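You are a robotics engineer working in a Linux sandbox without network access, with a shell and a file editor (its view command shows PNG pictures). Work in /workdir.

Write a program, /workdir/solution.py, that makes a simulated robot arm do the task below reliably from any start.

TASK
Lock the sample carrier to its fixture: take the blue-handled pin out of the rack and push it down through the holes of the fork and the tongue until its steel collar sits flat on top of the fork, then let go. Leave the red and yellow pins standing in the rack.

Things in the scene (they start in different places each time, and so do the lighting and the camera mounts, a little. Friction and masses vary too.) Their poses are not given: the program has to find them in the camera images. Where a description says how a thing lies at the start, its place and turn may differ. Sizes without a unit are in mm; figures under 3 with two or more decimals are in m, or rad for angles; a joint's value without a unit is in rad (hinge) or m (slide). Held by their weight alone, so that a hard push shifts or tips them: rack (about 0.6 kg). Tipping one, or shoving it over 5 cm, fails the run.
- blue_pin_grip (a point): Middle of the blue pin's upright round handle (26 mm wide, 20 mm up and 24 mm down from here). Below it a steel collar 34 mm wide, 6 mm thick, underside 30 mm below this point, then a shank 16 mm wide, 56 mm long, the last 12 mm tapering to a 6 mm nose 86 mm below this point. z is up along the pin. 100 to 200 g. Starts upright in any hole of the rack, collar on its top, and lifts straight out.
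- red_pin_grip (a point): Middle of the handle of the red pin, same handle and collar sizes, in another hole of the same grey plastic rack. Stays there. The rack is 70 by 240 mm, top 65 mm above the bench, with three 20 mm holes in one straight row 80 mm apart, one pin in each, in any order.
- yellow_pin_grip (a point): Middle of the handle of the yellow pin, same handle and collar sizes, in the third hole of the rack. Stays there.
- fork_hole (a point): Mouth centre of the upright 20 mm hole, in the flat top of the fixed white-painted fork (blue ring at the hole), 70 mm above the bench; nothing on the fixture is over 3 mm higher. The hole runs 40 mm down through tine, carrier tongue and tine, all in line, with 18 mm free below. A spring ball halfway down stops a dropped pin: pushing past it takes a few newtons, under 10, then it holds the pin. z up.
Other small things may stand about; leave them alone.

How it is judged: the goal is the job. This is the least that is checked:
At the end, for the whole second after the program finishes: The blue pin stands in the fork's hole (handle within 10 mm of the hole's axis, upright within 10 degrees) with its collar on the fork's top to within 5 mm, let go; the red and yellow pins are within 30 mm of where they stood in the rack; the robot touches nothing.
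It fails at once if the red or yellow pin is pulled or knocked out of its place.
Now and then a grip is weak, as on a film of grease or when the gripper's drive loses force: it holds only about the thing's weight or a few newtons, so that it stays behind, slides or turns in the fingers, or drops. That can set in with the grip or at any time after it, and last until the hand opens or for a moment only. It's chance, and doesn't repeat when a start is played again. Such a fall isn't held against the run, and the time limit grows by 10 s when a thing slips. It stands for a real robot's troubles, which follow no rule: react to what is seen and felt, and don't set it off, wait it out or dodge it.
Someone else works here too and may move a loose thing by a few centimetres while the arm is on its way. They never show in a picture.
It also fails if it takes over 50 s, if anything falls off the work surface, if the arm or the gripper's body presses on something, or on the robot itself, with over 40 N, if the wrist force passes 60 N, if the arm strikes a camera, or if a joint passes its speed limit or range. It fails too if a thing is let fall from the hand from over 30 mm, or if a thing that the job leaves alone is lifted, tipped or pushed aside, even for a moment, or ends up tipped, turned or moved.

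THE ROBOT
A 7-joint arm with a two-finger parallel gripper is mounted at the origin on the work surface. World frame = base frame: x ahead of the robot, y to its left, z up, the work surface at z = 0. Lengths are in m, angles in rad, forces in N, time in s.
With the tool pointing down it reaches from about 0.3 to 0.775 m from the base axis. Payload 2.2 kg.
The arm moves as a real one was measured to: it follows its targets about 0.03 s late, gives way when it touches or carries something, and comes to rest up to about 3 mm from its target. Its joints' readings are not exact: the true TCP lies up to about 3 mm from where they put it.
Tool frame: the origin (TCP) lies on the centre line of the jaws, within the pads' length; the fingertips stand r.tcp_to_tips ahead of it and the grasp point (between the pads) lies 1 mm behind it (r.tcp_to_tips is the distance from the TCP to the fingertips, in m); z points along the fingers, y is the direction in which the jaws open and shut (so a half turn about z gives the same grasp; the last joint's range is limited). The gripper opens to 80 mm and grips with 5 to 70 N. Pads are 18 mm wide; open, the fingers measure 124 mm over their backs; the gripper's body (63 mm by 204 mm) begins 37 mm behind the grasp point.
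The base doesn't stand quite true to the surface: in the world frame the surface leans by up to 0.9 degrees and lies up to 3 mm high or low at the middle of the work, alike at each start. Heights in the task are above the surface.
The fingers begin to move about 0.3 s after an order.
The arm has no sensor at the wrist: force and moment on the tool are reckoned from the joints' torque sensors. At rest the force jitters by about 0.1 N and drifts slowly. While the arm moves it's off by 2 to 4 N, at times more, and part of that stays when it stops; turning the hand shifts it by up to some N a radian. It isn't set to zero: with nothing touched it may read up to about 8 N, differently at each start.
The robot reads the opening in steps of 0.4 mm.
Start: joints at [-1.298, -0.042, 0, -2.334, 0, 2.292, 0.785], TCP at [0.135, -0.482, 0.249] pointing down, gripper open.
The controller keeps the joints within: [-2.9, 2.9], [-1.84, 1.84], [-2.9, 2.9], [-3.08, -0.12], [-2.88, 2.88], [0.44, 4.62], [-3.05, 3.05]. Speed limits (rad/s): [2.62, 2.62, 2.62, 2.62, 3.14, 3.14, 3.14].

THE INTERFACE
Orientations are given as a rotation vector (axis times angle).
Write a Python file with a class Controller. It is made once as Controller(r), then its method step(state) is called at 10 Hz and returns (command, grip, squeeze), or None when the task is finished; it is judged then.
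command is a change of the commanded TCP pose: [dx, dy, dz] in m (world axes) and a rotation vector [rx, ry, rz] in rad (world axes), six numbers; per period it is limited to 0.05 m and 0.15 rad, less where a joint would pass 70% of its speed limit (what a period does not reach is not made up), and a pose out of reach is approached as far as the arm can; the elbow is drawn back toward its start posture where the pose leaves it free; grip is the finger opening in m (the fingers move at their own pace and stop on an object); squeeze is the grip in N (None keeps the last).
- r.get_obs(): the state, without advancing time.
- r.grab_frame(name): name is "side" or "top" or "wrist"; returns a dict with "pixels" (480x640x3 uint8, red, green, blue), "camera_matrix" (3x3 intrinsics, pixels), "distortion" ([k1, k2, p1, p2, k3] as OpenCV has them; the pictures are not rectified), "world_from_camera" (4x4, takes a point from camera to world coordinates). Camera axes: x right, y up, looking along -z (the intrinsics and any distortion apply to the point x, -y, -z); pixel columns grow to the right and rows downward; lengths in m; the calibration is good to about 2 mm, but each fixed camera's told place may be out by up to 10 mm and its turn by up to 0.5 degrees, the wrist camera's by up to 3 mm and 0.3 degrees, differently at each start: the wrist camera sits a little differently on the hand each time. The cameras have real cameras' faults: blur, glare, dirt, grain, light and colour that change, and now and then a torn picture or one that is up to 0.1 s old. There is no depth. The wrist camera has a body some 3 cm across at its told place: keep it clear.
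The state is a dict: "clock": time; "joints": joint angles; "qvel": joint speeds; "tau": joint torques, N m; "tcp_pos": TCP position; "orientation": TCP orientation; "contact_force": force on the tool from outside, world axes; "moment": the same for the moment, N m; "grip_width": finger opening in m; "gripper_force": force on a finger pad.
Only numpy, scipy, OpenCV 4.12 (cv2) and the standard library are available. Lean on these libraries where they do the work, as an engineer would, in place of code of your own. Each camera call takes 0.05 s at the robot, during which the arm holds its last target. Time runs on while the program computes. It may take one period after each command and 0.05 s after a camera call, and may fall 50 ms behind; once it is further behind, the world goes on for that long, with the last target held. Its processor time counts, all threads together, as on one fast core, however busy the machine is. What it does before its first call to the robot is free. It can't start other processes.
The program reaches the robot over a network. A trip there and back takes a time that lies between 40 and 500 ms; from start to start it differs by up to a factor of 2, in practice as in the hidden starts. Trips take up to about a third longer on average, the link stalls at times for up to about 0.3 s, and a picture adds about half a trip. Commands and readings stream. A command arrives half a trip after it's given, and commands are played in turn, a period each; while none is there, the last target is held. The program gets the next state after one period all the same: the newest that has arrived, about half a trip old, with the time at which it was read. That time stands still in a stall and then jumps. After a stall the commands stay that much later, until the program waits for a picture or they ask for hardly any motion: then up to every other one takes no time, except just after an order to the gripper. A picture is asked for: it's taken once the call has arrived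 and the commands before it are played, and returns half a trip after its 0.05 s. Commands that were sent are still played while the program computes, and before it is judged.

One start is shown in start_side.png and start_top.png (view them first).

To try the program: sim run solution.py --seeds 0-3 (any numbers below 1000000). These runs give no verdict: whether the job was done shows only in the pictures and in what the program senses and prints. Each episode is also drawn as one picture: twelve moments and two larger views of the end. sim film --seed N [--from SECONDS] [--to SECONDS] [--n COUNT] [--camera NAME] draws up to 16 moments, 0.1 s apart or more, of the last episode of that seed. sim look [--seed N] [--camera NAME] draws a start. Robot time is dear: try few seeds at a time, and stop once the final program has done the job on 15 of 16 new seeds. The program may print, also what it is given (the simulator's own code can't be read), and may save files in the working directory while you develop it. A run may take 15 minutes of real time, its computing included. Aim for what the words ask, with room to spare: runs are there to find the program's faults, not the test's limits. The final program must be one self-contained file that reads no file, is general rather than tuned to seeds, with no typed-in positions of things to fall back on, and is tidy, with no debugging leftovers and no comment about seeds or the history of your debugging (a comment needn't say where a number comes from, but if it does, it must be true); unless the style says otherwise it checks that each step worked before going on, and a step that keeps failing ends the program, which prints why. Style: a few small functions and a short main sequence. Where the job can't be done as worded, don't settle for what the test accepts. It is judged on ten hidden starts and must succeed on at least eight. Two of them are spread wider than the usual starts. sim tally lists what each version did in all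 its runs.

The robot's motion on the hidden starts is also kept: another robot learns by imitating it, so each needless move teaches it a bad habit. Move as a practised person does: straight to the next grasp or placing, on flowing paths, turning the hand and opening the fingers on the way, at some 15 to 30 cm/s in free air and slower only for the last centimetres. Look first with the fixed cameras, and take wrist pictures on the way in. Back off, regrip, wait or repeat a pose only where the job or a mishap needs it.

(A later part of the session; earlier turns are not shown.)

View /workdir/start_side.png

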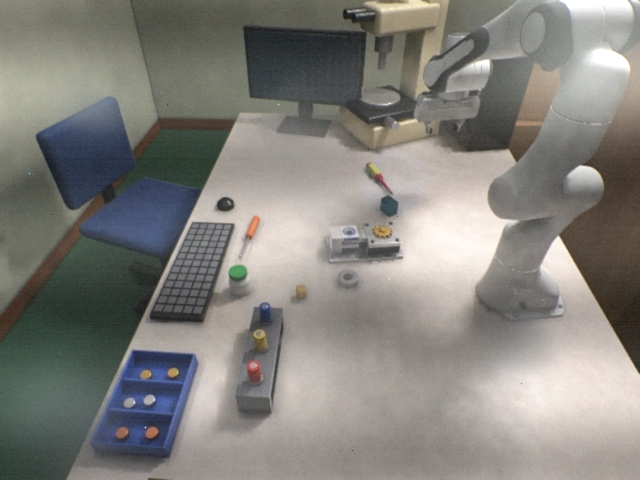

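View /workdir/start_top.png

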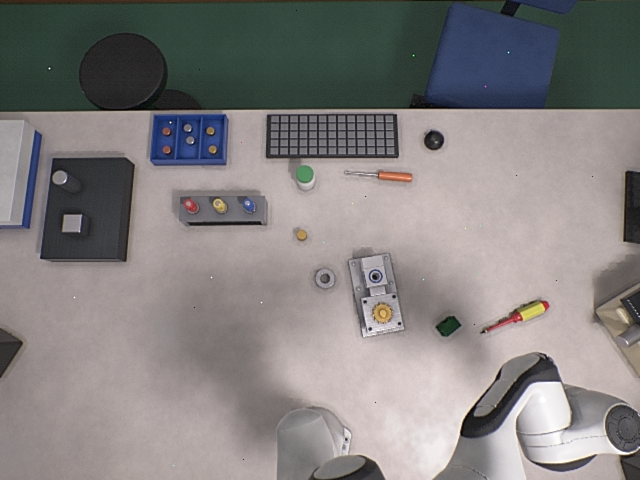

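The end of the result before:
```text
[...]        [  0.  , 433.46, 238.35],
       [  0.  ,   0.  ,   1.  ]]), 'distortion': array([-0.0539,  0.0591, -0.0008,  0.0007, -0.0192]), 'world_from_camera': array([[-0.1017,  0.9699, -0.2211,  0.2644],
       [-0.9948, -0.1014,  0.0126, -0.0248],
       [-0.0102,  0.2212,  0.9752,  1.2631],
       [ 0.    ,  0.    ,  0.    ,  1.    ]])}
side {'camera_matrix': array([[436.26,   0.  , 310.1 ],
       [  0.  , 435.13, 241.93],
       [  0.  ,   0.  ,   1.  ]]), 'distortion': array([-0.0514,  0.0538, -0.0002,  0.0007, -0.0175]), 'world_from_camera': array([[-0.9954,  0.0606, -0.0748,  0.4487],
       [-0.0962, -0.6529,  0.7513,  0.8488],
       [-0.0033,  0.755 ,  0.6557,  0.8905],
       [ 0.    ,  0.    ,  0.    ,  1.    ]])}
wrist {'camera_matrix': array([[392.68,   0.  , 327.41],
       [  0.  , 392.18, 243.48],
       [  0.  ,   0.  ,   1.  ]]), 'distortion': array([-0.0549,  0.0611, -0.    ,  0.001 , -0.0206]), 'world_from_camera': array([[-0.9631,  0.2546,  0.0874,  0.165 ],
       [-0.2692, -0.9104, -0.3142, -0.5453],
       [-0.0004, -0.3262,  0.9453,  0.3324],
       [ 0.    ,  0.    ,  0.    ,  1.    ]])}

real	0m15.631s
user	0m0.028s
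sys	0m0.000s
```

```bash
cd /workdir; python3 -c "
import pickle,glob,numpy as np,cv2
from scipy.spatial.transform import Rotation as R
np.set_printoptions(precision=4,suppress=True)
D=[pickle.load(open(f,'rb')) for f in sorted(glob.glob('data/f_*'))]
for n,sl in (('top',(slice(120,360),slice(120,480))),('side',(slice(170,440),slice(170,470)))):
  I=[cv2.resize(d[n]['pixels'][sl][...,::-1],None,fx=1.4,fy=1.4) for d in D]
  cv2.imwrite(n+'.png',np.vstack([np.hstack(I[i:i+4]) for i in (0,4,8)]))
for d in D[:4]:
  T=np.eye(4);T[:3,:3]=R.from_rotvec(d['obs']['orientation']).as_matrix();T[:3,3]=d['obs']['tcp_pos']
  print(np.linalg.inv(T)@d['wrist']['world_from_camera'])
"
```

View /workdir/top.png

View /workdir/side.png

```text
[[-0.0002  0.9459  0.3244  0.0702]
 [ 1.      0.      0.0004 -0.012 ]
 [ 0.0004  0.3244 -0.9459 -0.0841]
 [ 0.      0.      0.      1.    ]]
[[-0.0002  0.9459  0.3244  0.0702]
 [ 1.      0.      0.0004 -0.012 ]
 [ 0.0004  0.3244 -0.9459 -0.0841]
 [ 0.      0.      0.      1.    ]]
[[-0.0002  0.9459  0.3244  0.0702]
 [ 1.      0.      0.0004 -0.012 ]
 [ 0.0004  0.3244 -0.9459 -0.0841]
 [ 0.      0.      0.      1.    ]]
[[-0.0002  0.9459  0.3244  0.0702]
 [ 1.      0.      0.0004 -0.012 ]
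 [ 0.0004  0.3244 -0.9459 -0.0841]
 [ 0.      0.      0.      1.    ]]
```

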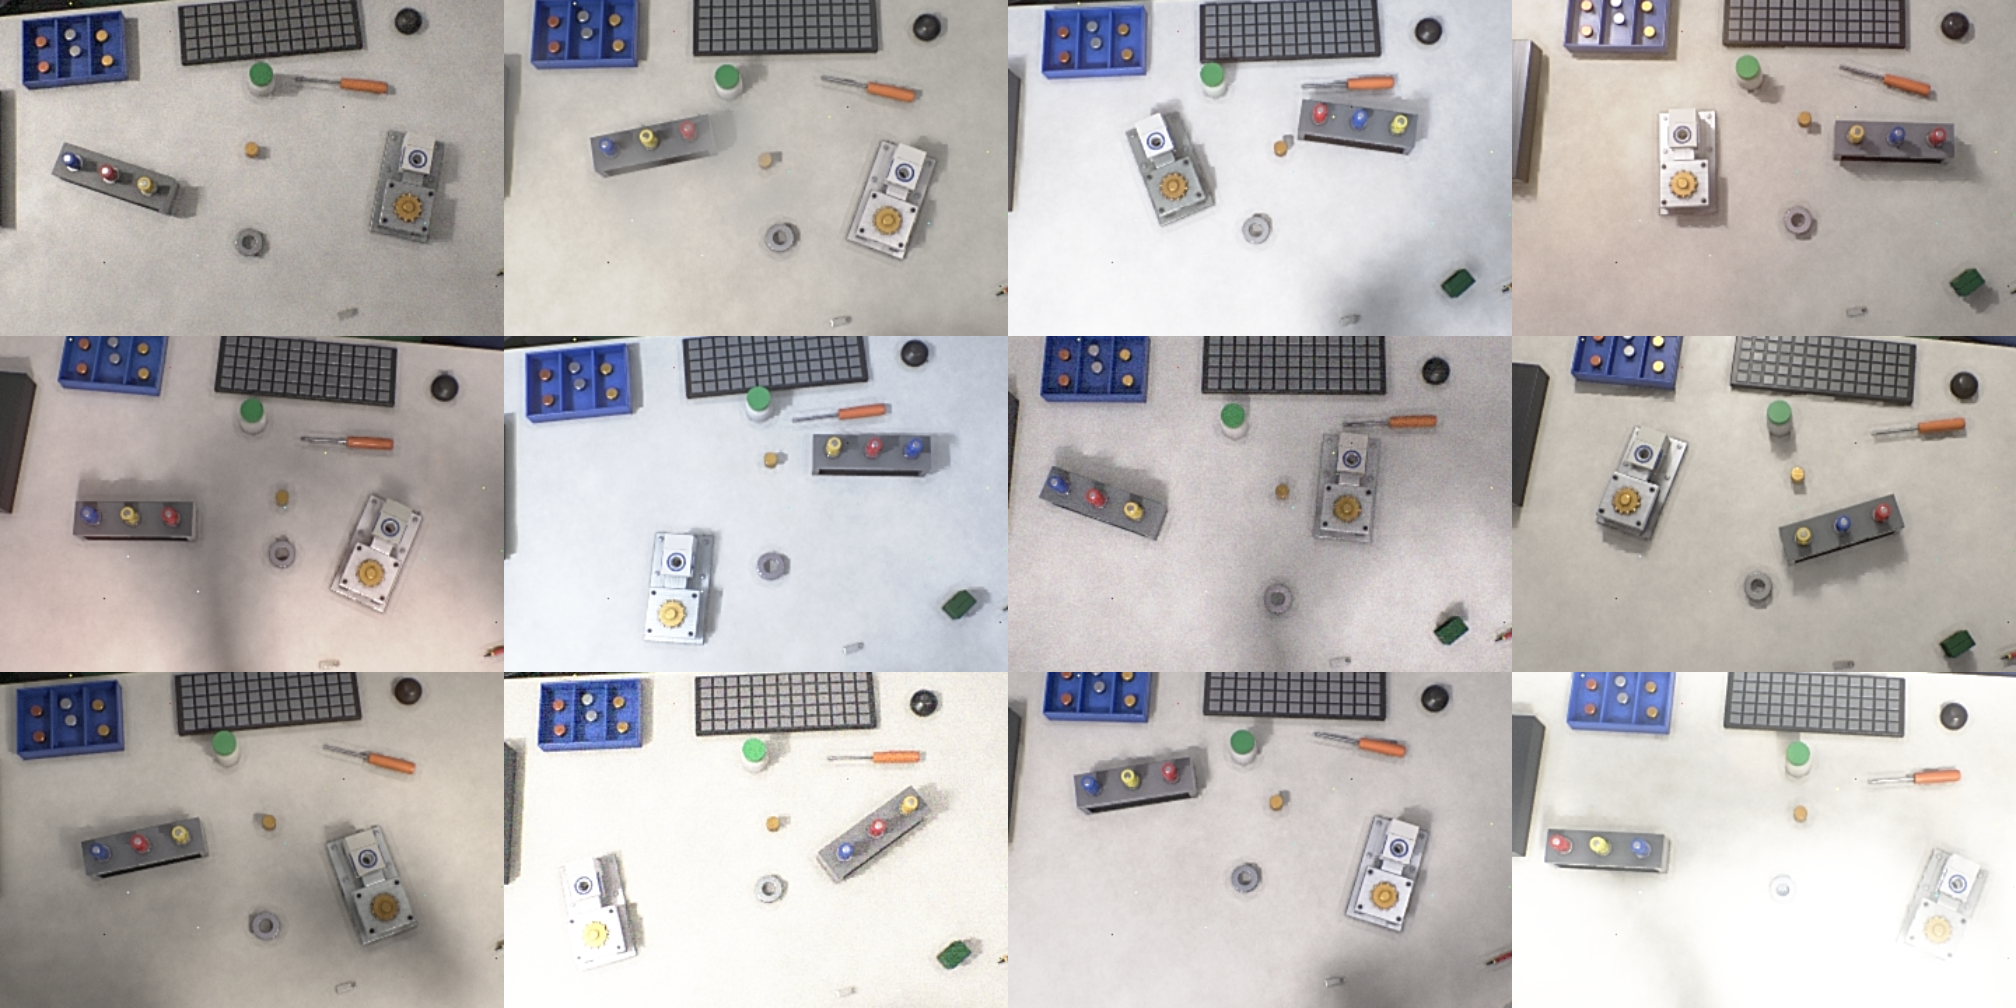

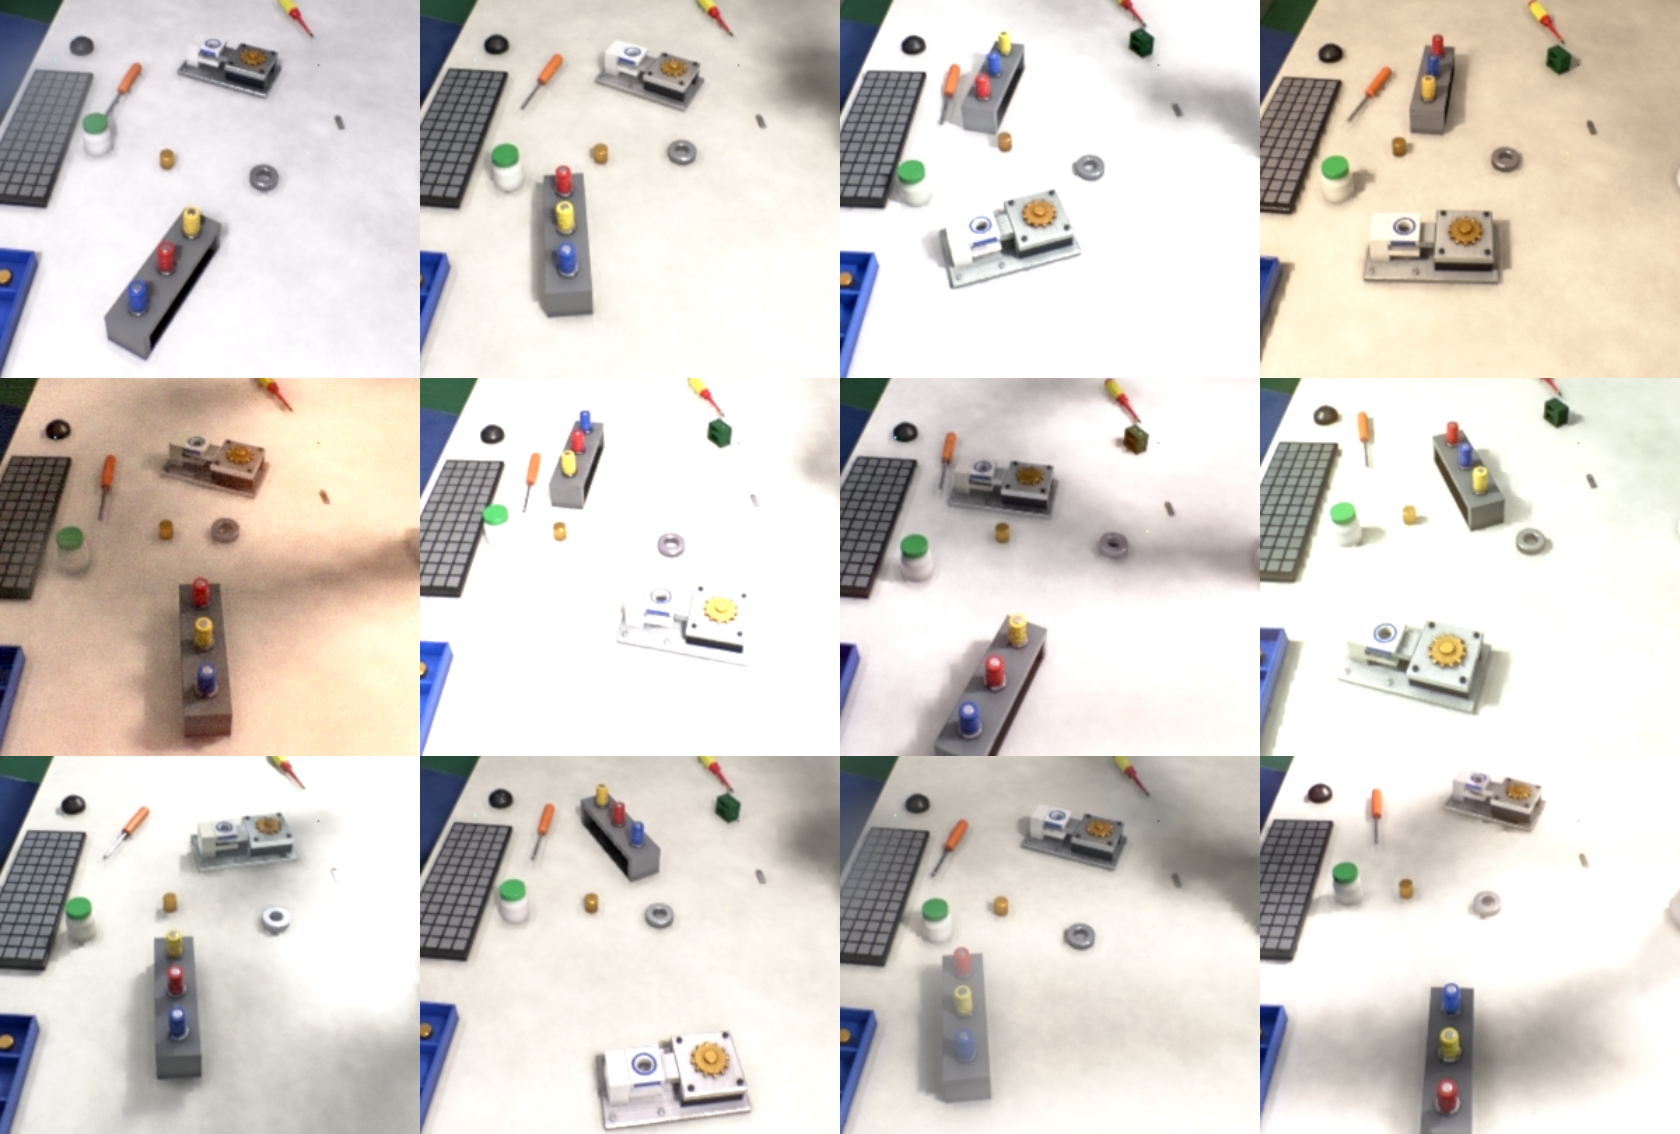

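```bash
cd /workdir; cat > v.py <<'E'
import pickle,glob,numpy as np,cv2
np.set_printoptions(precision=4,suppress=True,linewidth=160)
def load(): return [pickle.load(open(f,'rb')) for f in sorted(glob.glob('data/f_*'))]
def project(f,P):
    T=f['world_from_camera'];c=(P-T[:3,3])@T[:3,:3]*[1,-1,-1]
    x,y=c[...,0]/c[...,2],c[...,1]/c[...,2];k1,k2,p1,p2,k3=f['distortion'];r=x*x+y*y
    s=1+r*(k1+r*(k2+r*k3));K=f['camera_matrix']
    return np.stack([K[0,0]*(x*s+2*p1*x*y+p2*(r+2*x*x))+K[0,2],K[1,1]*(y*s+p1*(r+2*y*y)+2*p2*x*y)+K[1,2]],-1).astype('f4')
def plan(f,c,half,res):
    a=np.arange(-half[0],half[0]+1e-9,res);b=np.arange(-half[1],half[1]+1e-9,res)
    P=np.stack(np.broadcast_arrays(c[0]+a[:,None],c[1]+b[None],c[2]),-1)
    return cv2.remap(f['pixels'],project(f,P),None,cv2.INTER_LINEAR),P
def tile(I,n):
    I=list(I)+[I[0]*0]*(-len(I)%n)
    return np.vstack([np.hstack(I[i:i+n]) for i in range(0,len(I),n)])
E
python3 -c "
from v import *
D=load();O=[]
for d in D:
  for n in ('top','side'):
    im,P=plan(d[n],(.52,0,.07),(.25,.45),.003);g=im.astype('f4')
    b=g[...,2]-(g[...,0]+g[...,1])/2; b-=cv2.blur(b,(31,31))
    O+=[im[...,::-1],cv2.cvtColor(np.clip(b*4+60,0,255).astype('u1'),8)]
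cv2.imwrite('m.png',tile(O[:24]+O[36:40]+O[44:],4))"
```

View /workdir/m.png

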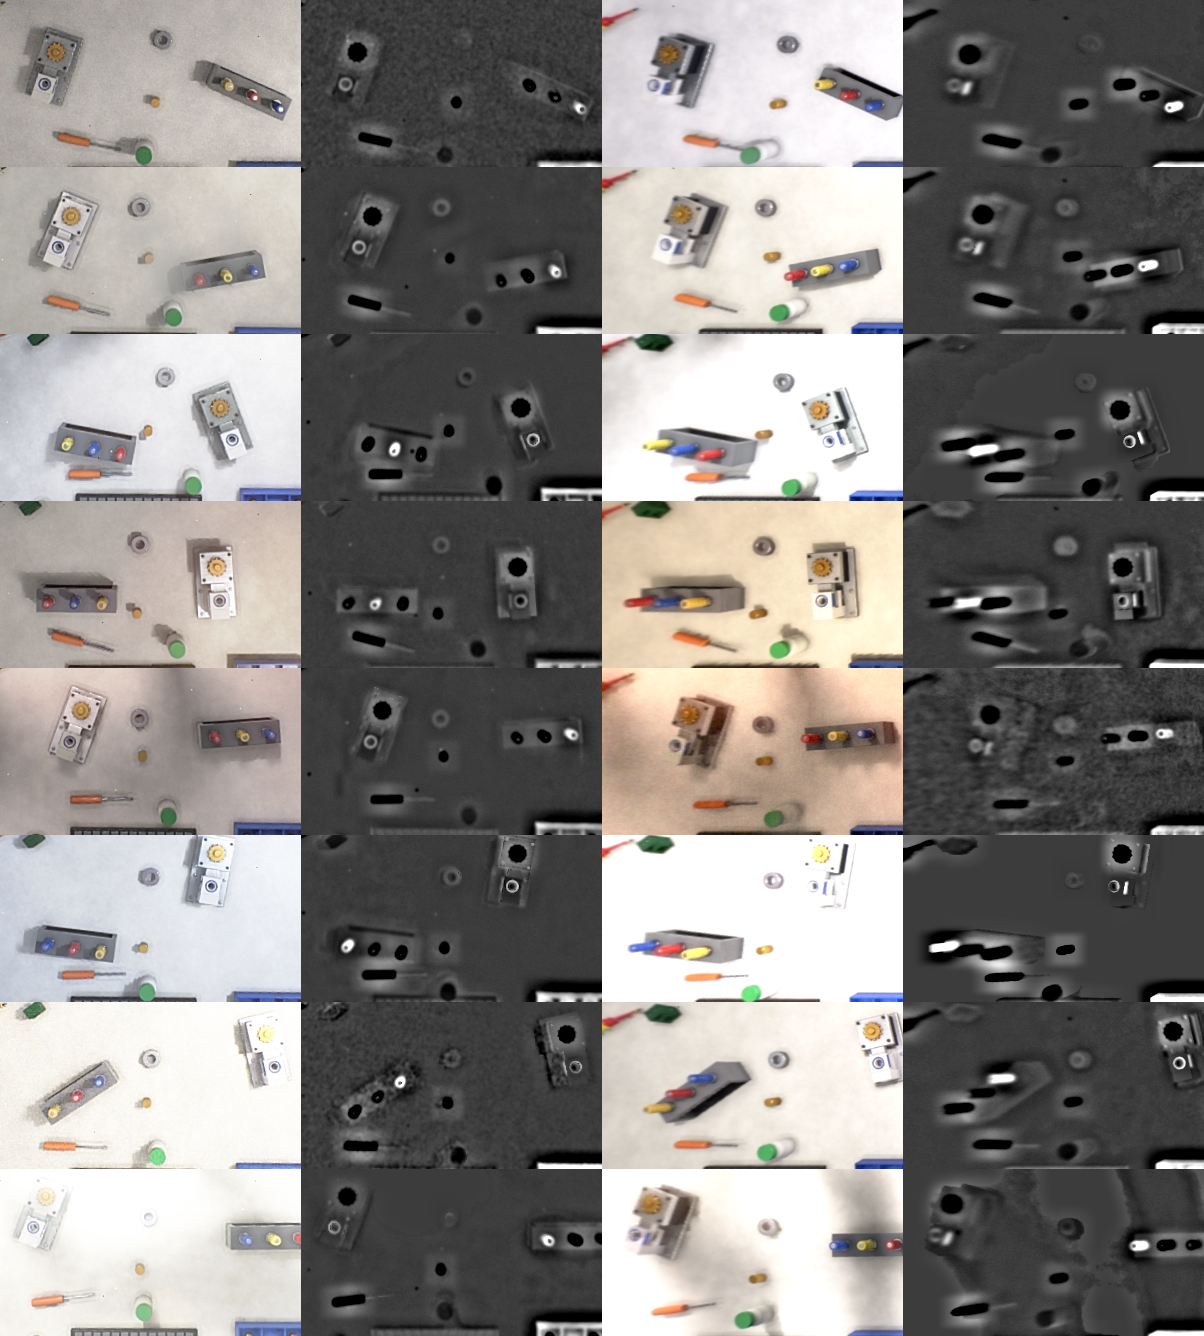

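```bash
cd /workdir; cat > c.py <<'E'
from v import *
from scipy import ndimage as ndi
import time
RES=.003
def annulus(r0,r1,res,size):
    a=np.arange(-size,size+1)*res;r=np.hypot(a[:,None],a)
    k=np.clip((r-r0)/res+.5,0,1)*np.clip((r1-r)/res+.5,0,1)
    return (k/k.sum()).astype('f4')
def tints(im):
    g=im.astype('f4');r,gr,b=cv2.split(g)
    return b-np.maximum(r,gr), r-np.maximum(gr,b), np.minimum(r,gr)-b
def ringmap(f):
    im,P=plan(f,(.52,0,.07),(.3,.55),RES);g=im.astype('f4')
    b=g[...,2]-(g[...,0]+g[...,1])/2;L=g.mean(2)
    F=lambda x,a,c:cv2.filter2D(x,-1,annulus(a,c,RES,9))
    blue=F(b,.012,.017)-np.maximum(F(b,-1,.008),F(b,.02,.025))
    t=(annulus(.02,.025,RES,8)*0)
    dark=F(L,.019,.024)-F(L,-1,.016)
    return np.sqrt(np.maximum(blue,0)*np.maximum(dark,0)),P
if __name__=='__main__':
  for d in load():
    t,P=ringmap(d['top']);s,_=ringmap(d['side'])
    def peaks(m,n=3):
        m=m.copy();o=[]
        for _ in range(n):
            i=np.unravel_index(m.argmax(),m.shape);o.append((np.round(P[i][:2],3).tolist(),round(float(m[i]),1)));m[np.linalg.norm(P-P[i],axis=2)<.05]=0
        return o
    print(peaks(t,2),peaks(s,2),'\n    ',peaks(t*cv2.dilate(s,np.ones((15,15)))))
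E
python3 c.py
```

```text
[([0.52, -0.316], 29.3), ([0.784, 0.464], 17.9)] [([0.601, 0.374], 17.4), ([0.526, -0.295], 15.7)] 
     [([0.52, -0.316], 459.2), ([0.601, 0.368], 231.2), ([0.781, 0.323], 149.2)]
[([0.508, -0.277], 37.2), ([0.778, 0.461], 17.5)] [([0.502, -0.259], 21.7), ([0.577, 0.293], 16.6)] 
     [([0.508, -0.277], 805.5), ([0.778, 0.461], 276.3), ([0.775, 0.314], 220.0)]
[([0.586, 0.245], 43.0), ([0.76, 0.476], 27.1)] [([0.592, 0.227], 42.8), ([0.766, 0.311], 33.8)] 
     [([0.586, 0.245], 1837.8), ([0.757, 0.473], 667.6), ([0.763, 0.332], 478.2)]
[([0.568, 0.209], 24.4), ([0.769, 0.455], 18.7)] [([0.568, 0.209], 30.5), ([0.748, 0.497], 15.1)] 
     [([0.568, 0.209], 744.2), ([0.769, 0.455], 182.2), ([0.772, 0.314], 118.6)]
[([0.49, -0.241], 29.2), ([0.763, 0.455], 15.9)] [([0.769, 0.314], 21.5), ([0.769, 0.449], 19.9)] 
     [([0.49, -0.241], 425.0), ([0.763, 0.455], 316.0), ([0.76, 0.311], 309.8)]
[([0.421, 0.182], 47.4), ([0.766, 0.458], 25.3)] [([0.424, 0.182], 23.6), ([0.31, 0.275], 17.0)] 
     [([0.421, 0.182], 1119.1), ([0.766, 0.458], 204.8), ([0.766, 0.314], 175.0)]
[([0.619, -0.172], 28.4), ([0.763, 0.458], 19.8)] [([0.772, 0.311], 27.9), ([0.622, -0.166], 20.1)] 
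     [([0.619, -0.172], 572.0), ([0.763, 0.314], 398.2), ([0.763, 0.458], 327.0)]
[([0.592, 0.293], 39.4), ([0.775, 0.461], 15.3)] [([0.595, 0.296], 37.9), ([0.772, 0.311], 28.1)] 
     [([0.592, 0.293], 1491.0), ([0.775, 0.461], 355.9), ([0.799, 0.323], 219.1)]
[([0.469, -0.22], 28.5), ([0.772, 0.452], 10.0)] [([0.463, -0.229], 22.1), ([0.364, 0.035], 20.9)] 
     [([0.469, -0.22], 631.3), ([0.772, 0.452], 184.6), ([0.772, 0.311], 147.4)]
[([0.781, 0.461], 30.5), ([0.463, 0.374], 28.4)] [([0.451, 0.377], 50.9), ([0.391, 0.422], 14.3)] 
     [([0.463, 0.374], 1442.6), ([0.781, 0.461], 368.8), ([0.778, 0.32], 242.0)]
[([0.49, -0.265], 37.6), ([0.772, 0.458], 20.2)] [([0.766, 0.323], 23.8), ([0.766, 0.464], 19.2)] 
     [([0.49, -0.265], 679.3), ([0.772, 0.458], 388.8), ([0.772, 0.317], 351.5)]
[([0.445, -0.352], 25.4), ([0.754, 0.458], 22.0)] [([0.781, 0.308], 23.6), ([0.481, 0.257], 21.7)] 
     [([0.445, -0.352], 463.9), ([0.76, 0.458], 376.9), ([0.757, 0.317], 296.3)]
```

```bash
cd /workdir; cat > ex.py <<'E'
import sys,time,pickle,numpy as np,cv2
from scipy.spatial.transform import Rotation as R
E
sed -n '/^def project/,/^def tile/p' v.py | head -n -1 >> ex.py; sed -n '/^RES/,/^if __name/p' c.py | head -n -1 >> ex.py; cat >> ex.py <<'E'
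class Controller:
    def __init__(s,r): s.r=r;s.g=s.main();s.log=[];s.pics=[];s.grip=.055
    def step(s,st):
        s.st=st;s.log.append((st,getattr(s,'p',None)));return next(s.g,None)
    def go(s,p,yaw,v=.25):
        Rt=R.from_euler('xz',[np.pi,yaw]);w=(Rt*s.R.inv()).as_rotvec();d=p-s.p
        n=int(np.ceil(max(np.linalg.norm(d)/v*15,np.linalg.norm(w)*12,4)));u=np.linspace(0,1,n+1);u=np.diff(u*u*(3-2*u))
        for k in u:
            s.p=s.p+d*k;yield np.r_[d*k,w*k],s.grip,20
        s.R=Rt
    def pic(s,tag):
        t=s.st['clock'];f=s.r.grab_frame('wrist');o=s.r.get_obs();s.pics.append((tag,f,o,s.p.copy()))
        print(tag,t,o['clock'],np.round((o['tcp_pos']-s.p)*1e3,1))
    def main(s):
        s.p=s.st['tcp_pos'].copy();s.R=R.from_rotvec(s.st['orientation'])
        top=s.r.grab_frame('top');side=s.r.grab_frame('side')
        t,P=ringmap(top);m=t*cv2.dilate(ringmap(side)[0],np.ones((15,15)));m[P[...,0]>.7]=0
        hole=P[np.unravel_index(m.argmax(),m.shape)]
        im,P=plan(top,(.52,0,.105),(.18,.45),RES);m=cv2.GaussianBlur(tints(im)[0],(0,0),2)
        pin=P[np.unravel_index(m.argmax(),m.shape)];print(pin,hole)
        for tag,c,zs in (('pin',pin,(.22,.16,.135)),('hole',hole,(.22,.18))):
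            for z in zs:
                yield from s.go(np.r_[c[:2],z],-1.2)
                s.pic(tag)
            for _ in range(4): yield np.zeros(6),s.grip,20
            s.pic(tag)
            yield from s.go(np.r_[c[:2],.22],-1.2)
        pickle.dump((s.log,s.pics,pin,hole),open('/workdir/data/e_%d.pkl'%time.time_ns(),'wb'))
E
sim run ex.py --seeds 0-2; python3 -c "
from v import *
O=[]
for f in sorted(glob.glob('data/e_*')):
  log,pics,pin,hole=pickle.load(open(f,'rb'));O+=[pics[i][1]['pixels'][...,::-1] for i in (0,2,5)]
cv2.imwrite('m.png',tile(O,3))"
```

View /workdir/m.png

```text
seed 0: ran (14.75 s)
  peaks (forces smoothed over 0.04 s; joint_speed as a share of its limit): {'wrist_N': 2.97, 'joint_speed': 0.2}
  printed:
    [0.568 0.297 0.105] [ 0.508 -0.277  0.07 ]
    pin 5.6833 5.8583 [ 0.  -0.6 -0.1]
    pin 6.25 6.4083 [ 0.7 -1.  -6. ]
    pin 6.825 6.9833 [ 0.4 -1.  -1.9]
    pin 7.3833 7.55 [ 0.5 -0.8 -0.4]
    hole 11.65 11.8333 [-0.5 -0.9  0.1]
    hole 12.2417 12.3917 [ 0.1 -0.9 -3.9]
    hole 12.8 12.9667 [ 0.  -0.5  0. ]
seed 1: ran (11.62 s)
  peaks (forces smoothed over 0.04 s; joint_speed as a share of its limit): {'wrist_N': 2.62, 'joint_speed': 0.17}
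  printed:
    [ 0.598 -0.162  0.105] [0.586 0.245 0.07 ]
    pin 3.65 3.8417 [-0.1 -0.5 -0.1]
    pin 4.2417 4.3917 [ 0.3 -0.9 -5.5]
    pin 4.7917 4.9583 [ 0.2 -0.9 -1.8]
    pin 5.35 5.4917 [ 0.2 -0.7 -0.8]
    hole 8.6083 8.7583 [-0.2 -0.5  0.1]
    hole 9.1583 9.3083 [ 0.8 -1.  -3.3]
    hole 9.7 9.8583 [ 0.1 -1.  -0.1]
seed 2: ran (15.75 s)
  peaks (forces smoothed over 0.04 s; joint_speed as a share of its limit): {'wrist_N': 3.2, 'joint_speed': 0.26}
  printed:
    [0.58  0.369 0.105] [ 0.52  -0.316  0.07 ]
    pin 6.15 6.3917 [ 0.1 -0.7 -0.1]
    pin 6.7917 6.925 [ 0.9 -1.  -6.2]
    pin 7.325 7.4667 [ 0.4 -0.9 -2.1]
    pin 7.8667 7.9917 [ 0.4 -0.8 -0.5]
    hole 12.7917 12.925 [-0.4 -0.7  0. ]
    hole 13.325 13.4583 [ 0.2 -0.8 -4. ]
    hole 13.8583 13.9917 [-0.  -0.5 -0. ]
seed 0 drawn, picture: /workdir/pics/film_15_0.png
seed 1 drawn, picture: /workdir/pics/film_15_1.png
seed 2 drawn, picture: /workdir/pics/film_15_2.png
3 run
```

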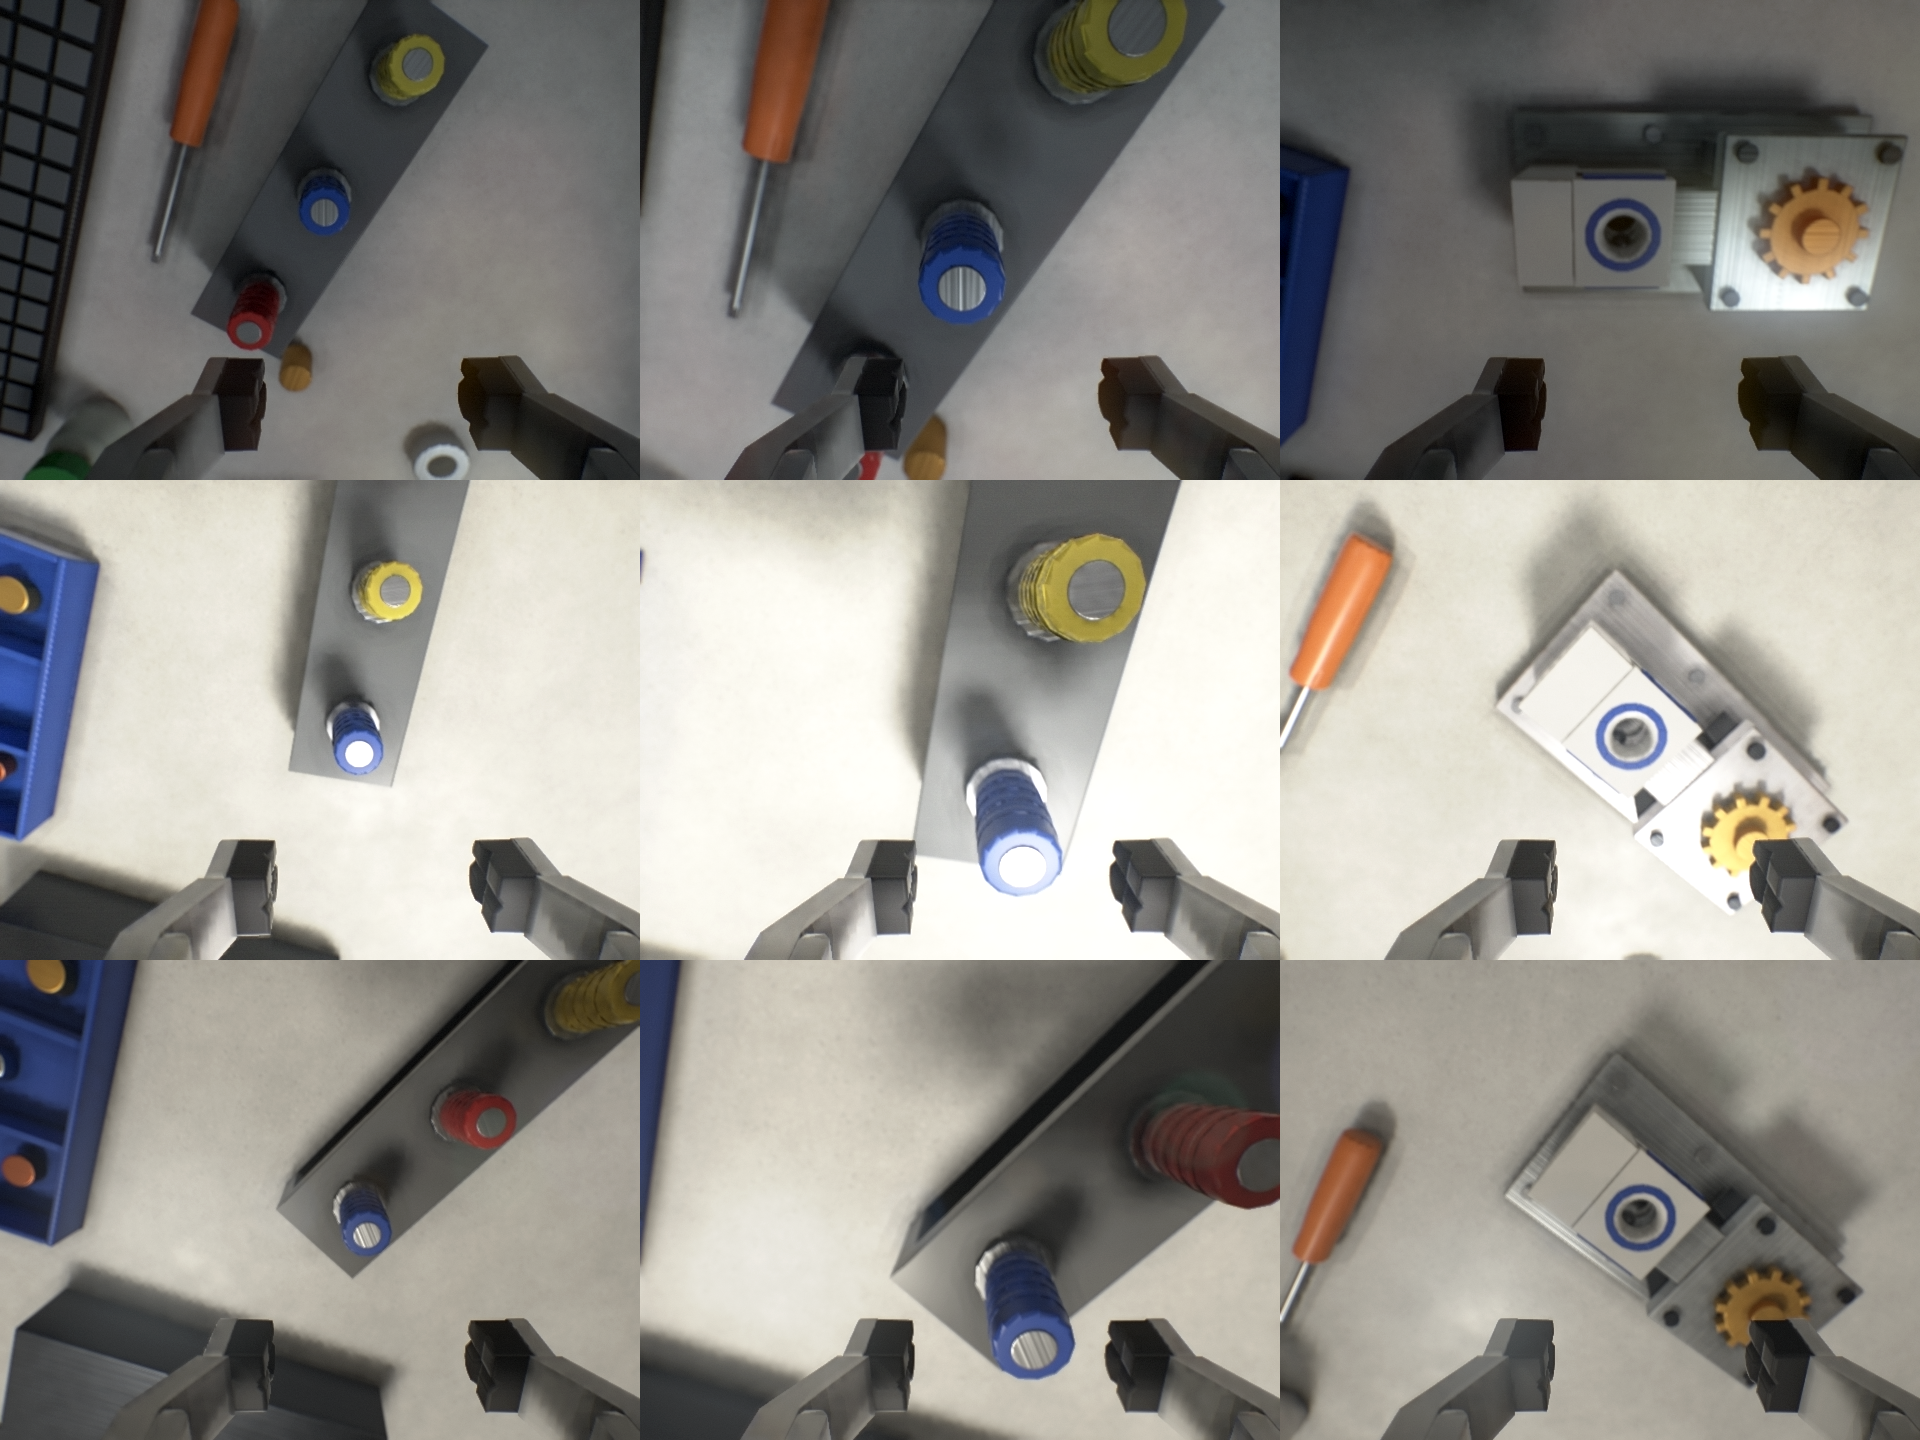

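```bash
cd /workdir; cat > t.py <<'E'
from c import *
O=[]
for fn in sorted(glob.glob('data/e_*')):
  log,pics,pin,hole=pickle.load(open(fn,'rb'))
  for tag,f,o,p in pics:
    c=np.r_[pin[:2],.115] if tag=='pin' else hole
    r0,r1=(.007,.013) if tag=='pin' else (.014,.018)
    res=.0005
    im,P=plan(f,c,(.05,.05),res);g=im.astype('f4');b=(g[...,2]-g[...,0])/(g[...,2]+g[...,0]+20)
    F=lambda a,c:cv2.filter2D(b,-1,annulus(a,c,res,50))
    m=F(r0,r1)-(F(r0-.004,r0)*.7+.3*F(r1,r1+.003))
    i=np.unravel_index(m.argmax(),m.shape)
    im,Q=plan(f,P[i],(.03,.03),.00025);O.append(im[...,::-1])
    r=np.linalg.norm(Q-P[i],axis=2);g=im.astype('f4');b=(g[...,2]-g[...,0])/(g[...,2]+g[...,0]+20)
    print(tag,P[i],round(m[i],2),o['tcp_pos'][2].round(4),f['world_from_camera'][2,3].round(4),[int(100*b[abs(r-k*.001)<.0003].mean()) for k in range(5,22)])
cv2.imwrite('m.png',tile(O,7))
for st,p in log[1:110:2]: print(round(st['clock'],2),(st['tcp_pos']-p)*1e3,st['contact_force'],st['grip_width'])
E
python3 t.py
```

View /workdir/m.png

```text
pin [ 0.619 -0.178  0.115] 0.35 0.2199 0.3041 [4, 8, 26, 46, 52, 52, 49, 42, 25, 15, 12, 10, 9, 7, 5, 5, 5]
pin [ 0.6185 -0.178   0.115 ] 0.34 0.1545 0.24 [4, 5, 24, 46, 50, 49, 47, 39, 22, 13, 13, 11, 11, 9, 8, 6, 5]
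pin [ 0.6185 -0.1785  0.115 ] 0.32 0.1332 0.2172 [4, 5, 26, 43, 48, 48, 46, 40, 19, 13, 13, 11, 10, 9, 8, 6, 5]
pin [ 0.6185 -0.1785  0.115 ] 0.32 0.1342 0.2184 [4, 5, 26, 44, 48, 48, 46, 39, 19, 13, 13, 11, 10, 9, 8, 6, 5]
hole [0.5935 0.237  0.07  ] 0.21 0.2201 0.3041 [-28, -26, -23, -20, -15, -7, -3, -1, 0, 6, 17, 27, 29, 25, 13, 3, 0]
hole [0.5935 0.237  0.07  ] 0.21 0.1767 0.2606 [-19, -18, -17, -16, -13, -6, -2, -1, 0, 5, 17, 27, 28, 25, 14, 3, 0]
hole [0.5935 0.237  0.07  ] 0.21 0.1799 0.2641 [-21, -20, -18, -17, -14, -7, -2, -1, 0, 5, 18, 27, 28, 25, 14, 3, 0]
pin [0.5605 0.304  0.115 ] 0.18 0.2199 0.3042 [0, 0, 7, 15, 21, 23, 25, 27, 20, 11, 7, 6, 5, 4, 4, 3, 2]
pin [0.56   0.3045 0.115 ] 0.1 0.154 0.2391 [0, 0, 4, 6, 8, 10, 14, 20, 14, 6, 5, 4, 4, 3, 3, 2, 2]
pin [0.5595 0.3045 0.115 ] 0.08 0.1331 0.2176 [0, 2, 3, 3, 4, 7, 13, 19, 15, 6, 4, 4, 4, 3, 3, 2, 2]
pin [0.5595 0.3045 0.115 ] 0.08 0.1346 0.2186 [0, 1, 3, 3, 5, 7, 12, 19, 15, 6, 4, 4, 4, 3, 3, 2, 2]
hole [ 0.506  -0.2755  0.07  ] 0.24 0.2201 0.3044 [-2, -2, -2, -2, -2, -2, -2, -1, 1, 8, 22, 31, 30, 20, 6, 0, -1]
hole [ 0.506  -0.2755  0.07  ] 0.23 0.1761 0.2614 [0, 0, 0, -1, -1, -2, -2, -1, 0, 7, 22, 29, 28, 19, 5, 0, -1]
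hole [ 0.506  -0.2755  0.07  ] 0.24 0.18 0.2642 [0, 0, 0, -1, -1, -2, -2, -1, 0, 8, 22, 29, 28, 19, 5, 0, -1]
pin [0.5685 0.3755 0.115 ] 0.23 0.2199 0.3041 [-2, 0, 7, 18, 26, 28, 28, 26, 17, 7, 3, 2, 1, 0, 0, 0, -1]
pin [0.5675 0.3765 0.115 ] 0.23 0.1538 0.239 [-3, -1, 5, 18, 26, 29, 29, 25, 16, 8, 4, 3, 2, 2, 1, 1, 0]
pin [0.567 0.377 0.115] 0.24 0.1329 0.2171 [-3, -2, 4, 19, 28, 30, 30, 25, 15, 8, 4, 3, 2, 2, 1, 1, 0]
pin [0.5675 0.3765 0.115 ] 0.25 0.1345 0.2184 [-3, -1, 7, 18, 27, 30, 30, 28, 17, 7, 4, 3, 2, 2, 1, 1, 0]
hole [ 0.513  -0.3155  0.07  ] 0.26 0.22 0.3043 [-1, -2, -2, -3, -4, -4, -4, -3, 0, 8, 23, 32, 30, 17, 3, -2, -4]
hole [ 0.513  -0.3155  0.07  ] 0.27 0.176 0.2613 [-1, -2, -2, -2, -3, -4, -4, -4, -1, 8, 24, 31, 29, 16, 2, -3, -4]
hole [ 0.513  -0.3155  0.07  ] 0.27 0.18 0.2641 [-1, -2, -2, -2, -3, -4, -4, -4, 0, 8, 25, 31, 30, 17, 2, -3, -4]
0.45 [-0.3964 -0.7488  0.0248] [-0.0547  0.0561 -1.9843] 0.08058
0.65 [-2.0038 -4.8066 -0.4253] [ 0.246  -0.4894 -2.0572] 0.08058
0.85 [-2.6085 -6.4732  0.0315] [-0.7252 -1.3229 -1.8925] 0.06952
1.05 [-3.7218 -8.5064 -0.0198] [ 0.0693 -1.9476 -1.1728] 0.055695
1.25 [ -5.1652 -11.4848   0.2446] [-0.3443 -0.3192 -0.8915] 0.054905
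1.45 [ -6.2524 -14.0115   0.2189] [-0.0041 -1.8732 -2.1224] 0.054905
1.65 [ -7.0138 -15.457    0.4861] [-0.848  -2.0053 -1.7456] 0.054905
1.84 [ -8.4167 -18.3499   0.5355] [-0.2647 -1.608  -3.2361] 0.054905
2.05 [ -8.2821 -18.4063   0.5649] [-0.2496 -2.5369 -2.2126] 0.054905
2.25 [ -8.7317 -19.653    0.3419] [-2.1334 -0.5719 -1.6366] 0.054905
2.45 [ -9.2214 -20.5001   0.6058] [-0.4793 -1.0518 -2.7962] 0.054905
2.64 [-10.5361 -22.8383   0.6944] [ 0.2184 -2.059  -2.1108] 0.054905
2.84 [-10.8693 -23.3174   0.8224] [-0.8275 -1.7091 -3.105 ] 0.054905
3.05 [-11.521  -21.4962   0.7468] [-0.8965 -2.115  -2.0386] 0.054905
3.25 [-12.198  -21.2548   1.7685] [ 0.0916 -1.6875 -1.6866] 0.054905
3.45 [-11.9363 -21.5014   1.3161] [-0.5906 -1.0074 -2.3514] 0.054905
3.65 [-12.0086 -20.5957   1.4438] [-0.644  -1.1888 -2.1031] 0.054905
3.85 [-11.7942 -20.3458   1.2867] [-0.0988 -0.7077 -0.9002] 0.054905
4.05 [-11.6117 -19.7468   1.2693] [ 0.8177 -2.1168 -1.7652] 0.054905
4.25 [-11.0087 -19.01     1.1494] [ 0.2646 -0.8492 -1.8007] 0.054905
4.45 [-10.5199 -17.5333   0.6137] [ 0.3771  0.344  -1.4697] 0.054905
4.65 [ -9.8352 -16.4896   0.8758] [ 0.0767 -1.9931 -1.9523] 0.054905
4.73 [-19.1865 -34.3699   1.3559] [ 0.7934 -0.6694 -1.6652] 0.054905
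5.04 [-17.8092 -37.0542   2.0815] [-1.0612 -4.2727 -2.0065] 0.054905
5.25 [-15.3461 -23.5044   0.1849] [-0.9453 -0.074  -2.278 ] 0.054905
5.45 [-11.9063 -22.9544   1.0959] [-0.4566 -1.0661 -1.9814] 0.054905
5.65 [-10.0926 -16.7751   0.3945] [-0.3174 -0.443  -1.8771] 0.054905
5.84 [ -6.7574 -13.4099   0.3316] [-0.4358 -1.3989 -1.1368] 0.054905
6.05 [-3.5551 -6.925   0.031 ] [-0.8441 -0.1989 -1.7963] 0.054905
6.49 [ 0.1078 -0.898   8.9199] [ 0.2847 -1.3896 -0.918 ] 0.054905
6.69 [-0.6126 -1.6829 20.9872] [ 0.2908 -1.2548 -0.9728] 0.054905
7.03 [ 1.1599 -0.5088  3.9466] [-0.0302 -0.3391 -0.2954] 0.054905
7.22 [-0.4661 -1.6274  9.0972] [-1.1315 -0.4076 -0.9963] 0.054905
7.56 [ 0.8384 -0.4972 -0.0325] [-0.9453  0.0609 -1.6937] 0.054905
7.77 [ 0.6486 -0.996  -0.5722] [-0.547  -0.0484 -2.4974] 0.054905
8.09 [ 0.5677 -0.7439 -6.2656] [-0.7024 -0.0635 -3.1018] 0.054905
8.29 [  1.7933  -0.4638 -19.2866] [ 0.3377  0.1048 -4.5609] 0.054905
8.49 [ 0.6118 -0.6324 -8.7507] [ 0.6997 -1.2304 -1.6797] 0.054905
8.68 [0.5778 0.1758 1.4865] [ 0.0386 -0.9067 -1.7914] 0.054905
8.89 [ 1.6139  4.7167 -0.978 ] [ 0.8472  0.3126 -2.2235] 0.054905
9.09 [2.0426 8.0349 0.0919] [ 0.0664  1.0845 -1.5808] 0.054905
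9.29 [ 2.7124 10.5407 -0.2451] [ 0.2287 -0.0554 -2.4467] 0.054905
9.49 [ 3.0544 12.917  -0.0079] [-0.4994  0.027  -1.6291] 0.054905
9.62 [ 4.4293 27.9705  0.0227] [-0.3598  1.0449 -1.2823] 0.054905
9.89 [ 3.5802 18.3249 -0.0151] [-0.2581  0.3636 -3.5377] 0.054905
10.09 [ 3.7556 18.844  -0.0497] [ 1.0201  0.1719 -3.0947] 0.054905
10.29 [ 3.5551 20.0932 -0.0524] [ 0.189   0.429  -2.3817] 0.054905
10.49 [ 3.438  20.3468 -0.0885] [-1.0575 -0.6626 -2.9237] 0.054905
10.69 [ 3.1457 20.6178 -0.1069] [ 1.319   0.9403 -1.6963] 0.054905
10.89 [ 2.8374 20.3463 -0.146 ] [ 0.686  -0.479  -2.2788] 0.054905
11.09 [ 2.4876 19.8466 -0.1813] [ 0.7173  0.5374 -1.4843] 0.054905
11.29 [ 0.6488 19.2277  0.379 ] [ 0.3232  0.684  -1.2069] 0.054905
11.5 [ 0.5051 16.2575  0.2574] [ 0.4047 -0.8301 -2.1296] 0.054905
11.68 [ 0.615  18.1284  0.049 ] [ 0.499  -0.6532 -2.1209] 0.054905
11.89 [ 0.1356 14.538   0.1454] [ 0.1823  0.2313 -1.9685] 0.054905
```

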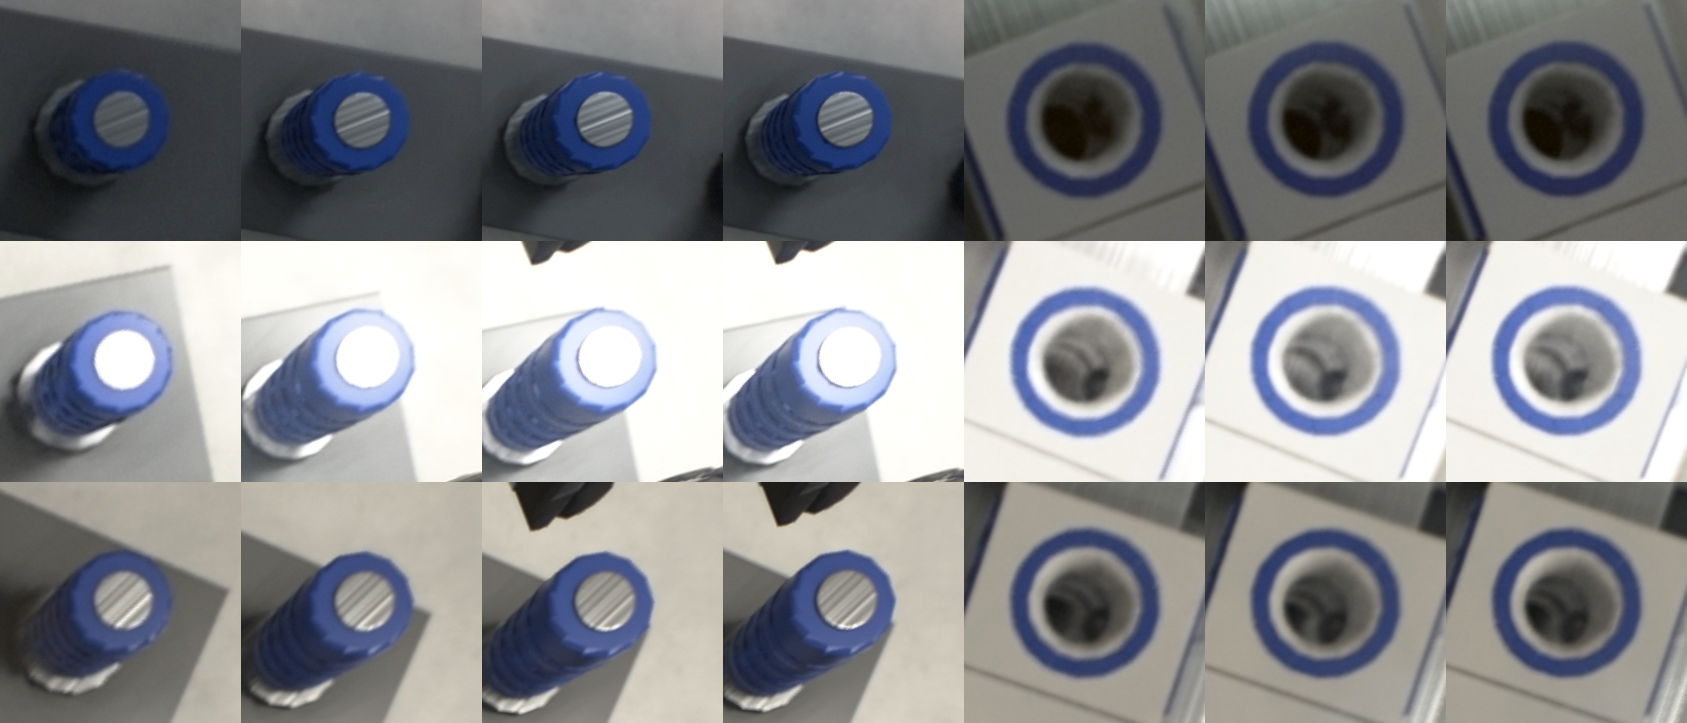

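```bash
cd /workdir; cat > t2.py <<'E'
from c import *
from scipy.optimize import least_squares
def sample(f,P): return cv2.remap(f['pixels'],project(f,P),None,cv2.INTER_LINEAR).astype('f4')
def fit(f,c,radii):
    eye=f['world_from_camera'][:3,3]
    a=np.linspace(0,2*np.pi,60,endpoint=False);S=np.c_[np.cos(a),np.sin(a),0*a]
    off=np.linspace(-.0035,.0035,71)
    for _ in range(3):
        A=[];y=[];w=[]
        for r,sg in zip(radii,(1,-1)):
            g=sample(f,c+S[:,None]*(r+off)[:,None]);b=g[...,2]-g[...,0]
            d=sg*ndi.gaussian_filter1d(b,5,axis=1,order=1,mode='nearest')
            k=np.ones(60,bool) if sg>0 or r>.015 else S@(c-eye)>-.1*np.hypot(*(c-eye)[:2])
            A.append(np.c_[S[:,:2],0*a+r,0*a+sg][k]);y.append(off[d.argmax(1)][k])
        A=np.vstack(A);y=np.hstack(y)
        s=least_squares(lambda x:A@x-y,np.zeros(4),jac=lambda x:A,loss='cauchy',f_scale=.0003,x_scale=[1,1,60,1])
        c=eye+(c+[*s.x[:2],0]-eye)/(1+s.x[2])
    return c,s.x[3]*1e3,np.mean(abs(s.fun)<.0005)
for fn in sorted(glob.glob('data/e_*')):
  log,pics,pin,hole=pickle.load(open(fn,'rb'))
  for tag,f,o,p in pics:
    c=np.r_[pin[:2],.115] if tag=='pin' else hole
    r0,r1=(.0073,.0128) if tag=='pin' else (.0147,.0187)
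    res=.001
    im,P=plan(f,c,(.05,.05),res);g=im.astype('f4');b=(g[...,2]-g[...,0])/(g[...,2]+g[...,0]+20)
    F=lambda a,c:cv2.filter2D(b,-1,annulus(a,c,res,25))
    m=F(r0,r1)-(F(r0-.004,r0)*.7+.3*F(r1,r1+.003))
    i=np.unravel_index(m.argmax(),m.shape);t=time.time()
    print(tag,p[2].round(3),*fit(f,P[i],(r0,r1)),round(time.time()-t,3))
E
python3 t2.py
```

```text
pin 0.22 [ 0.6182 -0.1758  0.1064] 0.12345268466343244 1.0 0.009
pin 0.16 [ 0.6178 -0.1755  0.1086] 0.24673962776062755 1.0 0.004
pin 0.135 [ 0.6174 -0.1753  0.109 ] 0.29295901872947916 1.0 0.004
pin 0.135 [ 0.6173 -0.1755  0.109 ] 0.2813126519278362 1.0 0.005
hole 0.22 [0.5937 0.2365 0.0721] -0.27678171907870047 1.0 0.004
hole 0.18 [0.5936 0.2364 0.0727] -0.2837628091327284 1.0 0.004
hole 0.18 [0.5935 0.2363 0.0725] -0.31253282511728286 1.0 0.004
pin 0.22 [0.5592 0.3064 0.1112] 0.29403848889168527 0.9782608695652174 0.005
pin 0.16 [0.5583 0.3068 0.1137] 0.6243228126451138 0.8586956521739131 0.005
pin 0.135 [0.5567 0.3088 0.1117] 0.7188326576120369 0.8804347826086957 0.005
pin 0.135 [0.5566 0.3088 0.1113] 0.6388918714197974 0.8804347826086957 0.006
hole 0.22 [ 0.5055 -0.2741  0.0658] -0.14409175626141082 1.0 0.004
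hole 0.18 [ 0.5052 -0.2743  0.0666] -0.1780545243774166 1.0 0.004
hole 0.18 [ 0.5051 -0.2742  0.0663] -0.19705614590143786 1.0 0.004
pin 0.22 [0.5668 0.3778 0.1106] 0.2368631745969424 0.9782608695652174 0.004
pin 0.16 [0.5662 0.3786 0.1125] 0.4162918741531512 0.9456521739130435 0.005
pin 0.135 [0.5656 0.3791 0.1128] 0.4637050158485971 0.9239130434782609 0.005
pin 0.135 [0.5657 0.3787 0.1128] 0.4365557064626795 0.9347826086956522 0.004
hole 0.22 [ 0.5122 -0.3139  0.0647] -0.21366682718699084 1.0 0.004
hole 0.18 [ 0.5121 -0.3138  0.0652] -0.22328958534014734 1.0 0.004
hole 0.18 [ 0.512  -0.3138  0.0651] -0.22769619435962565 1.0 0.004
```

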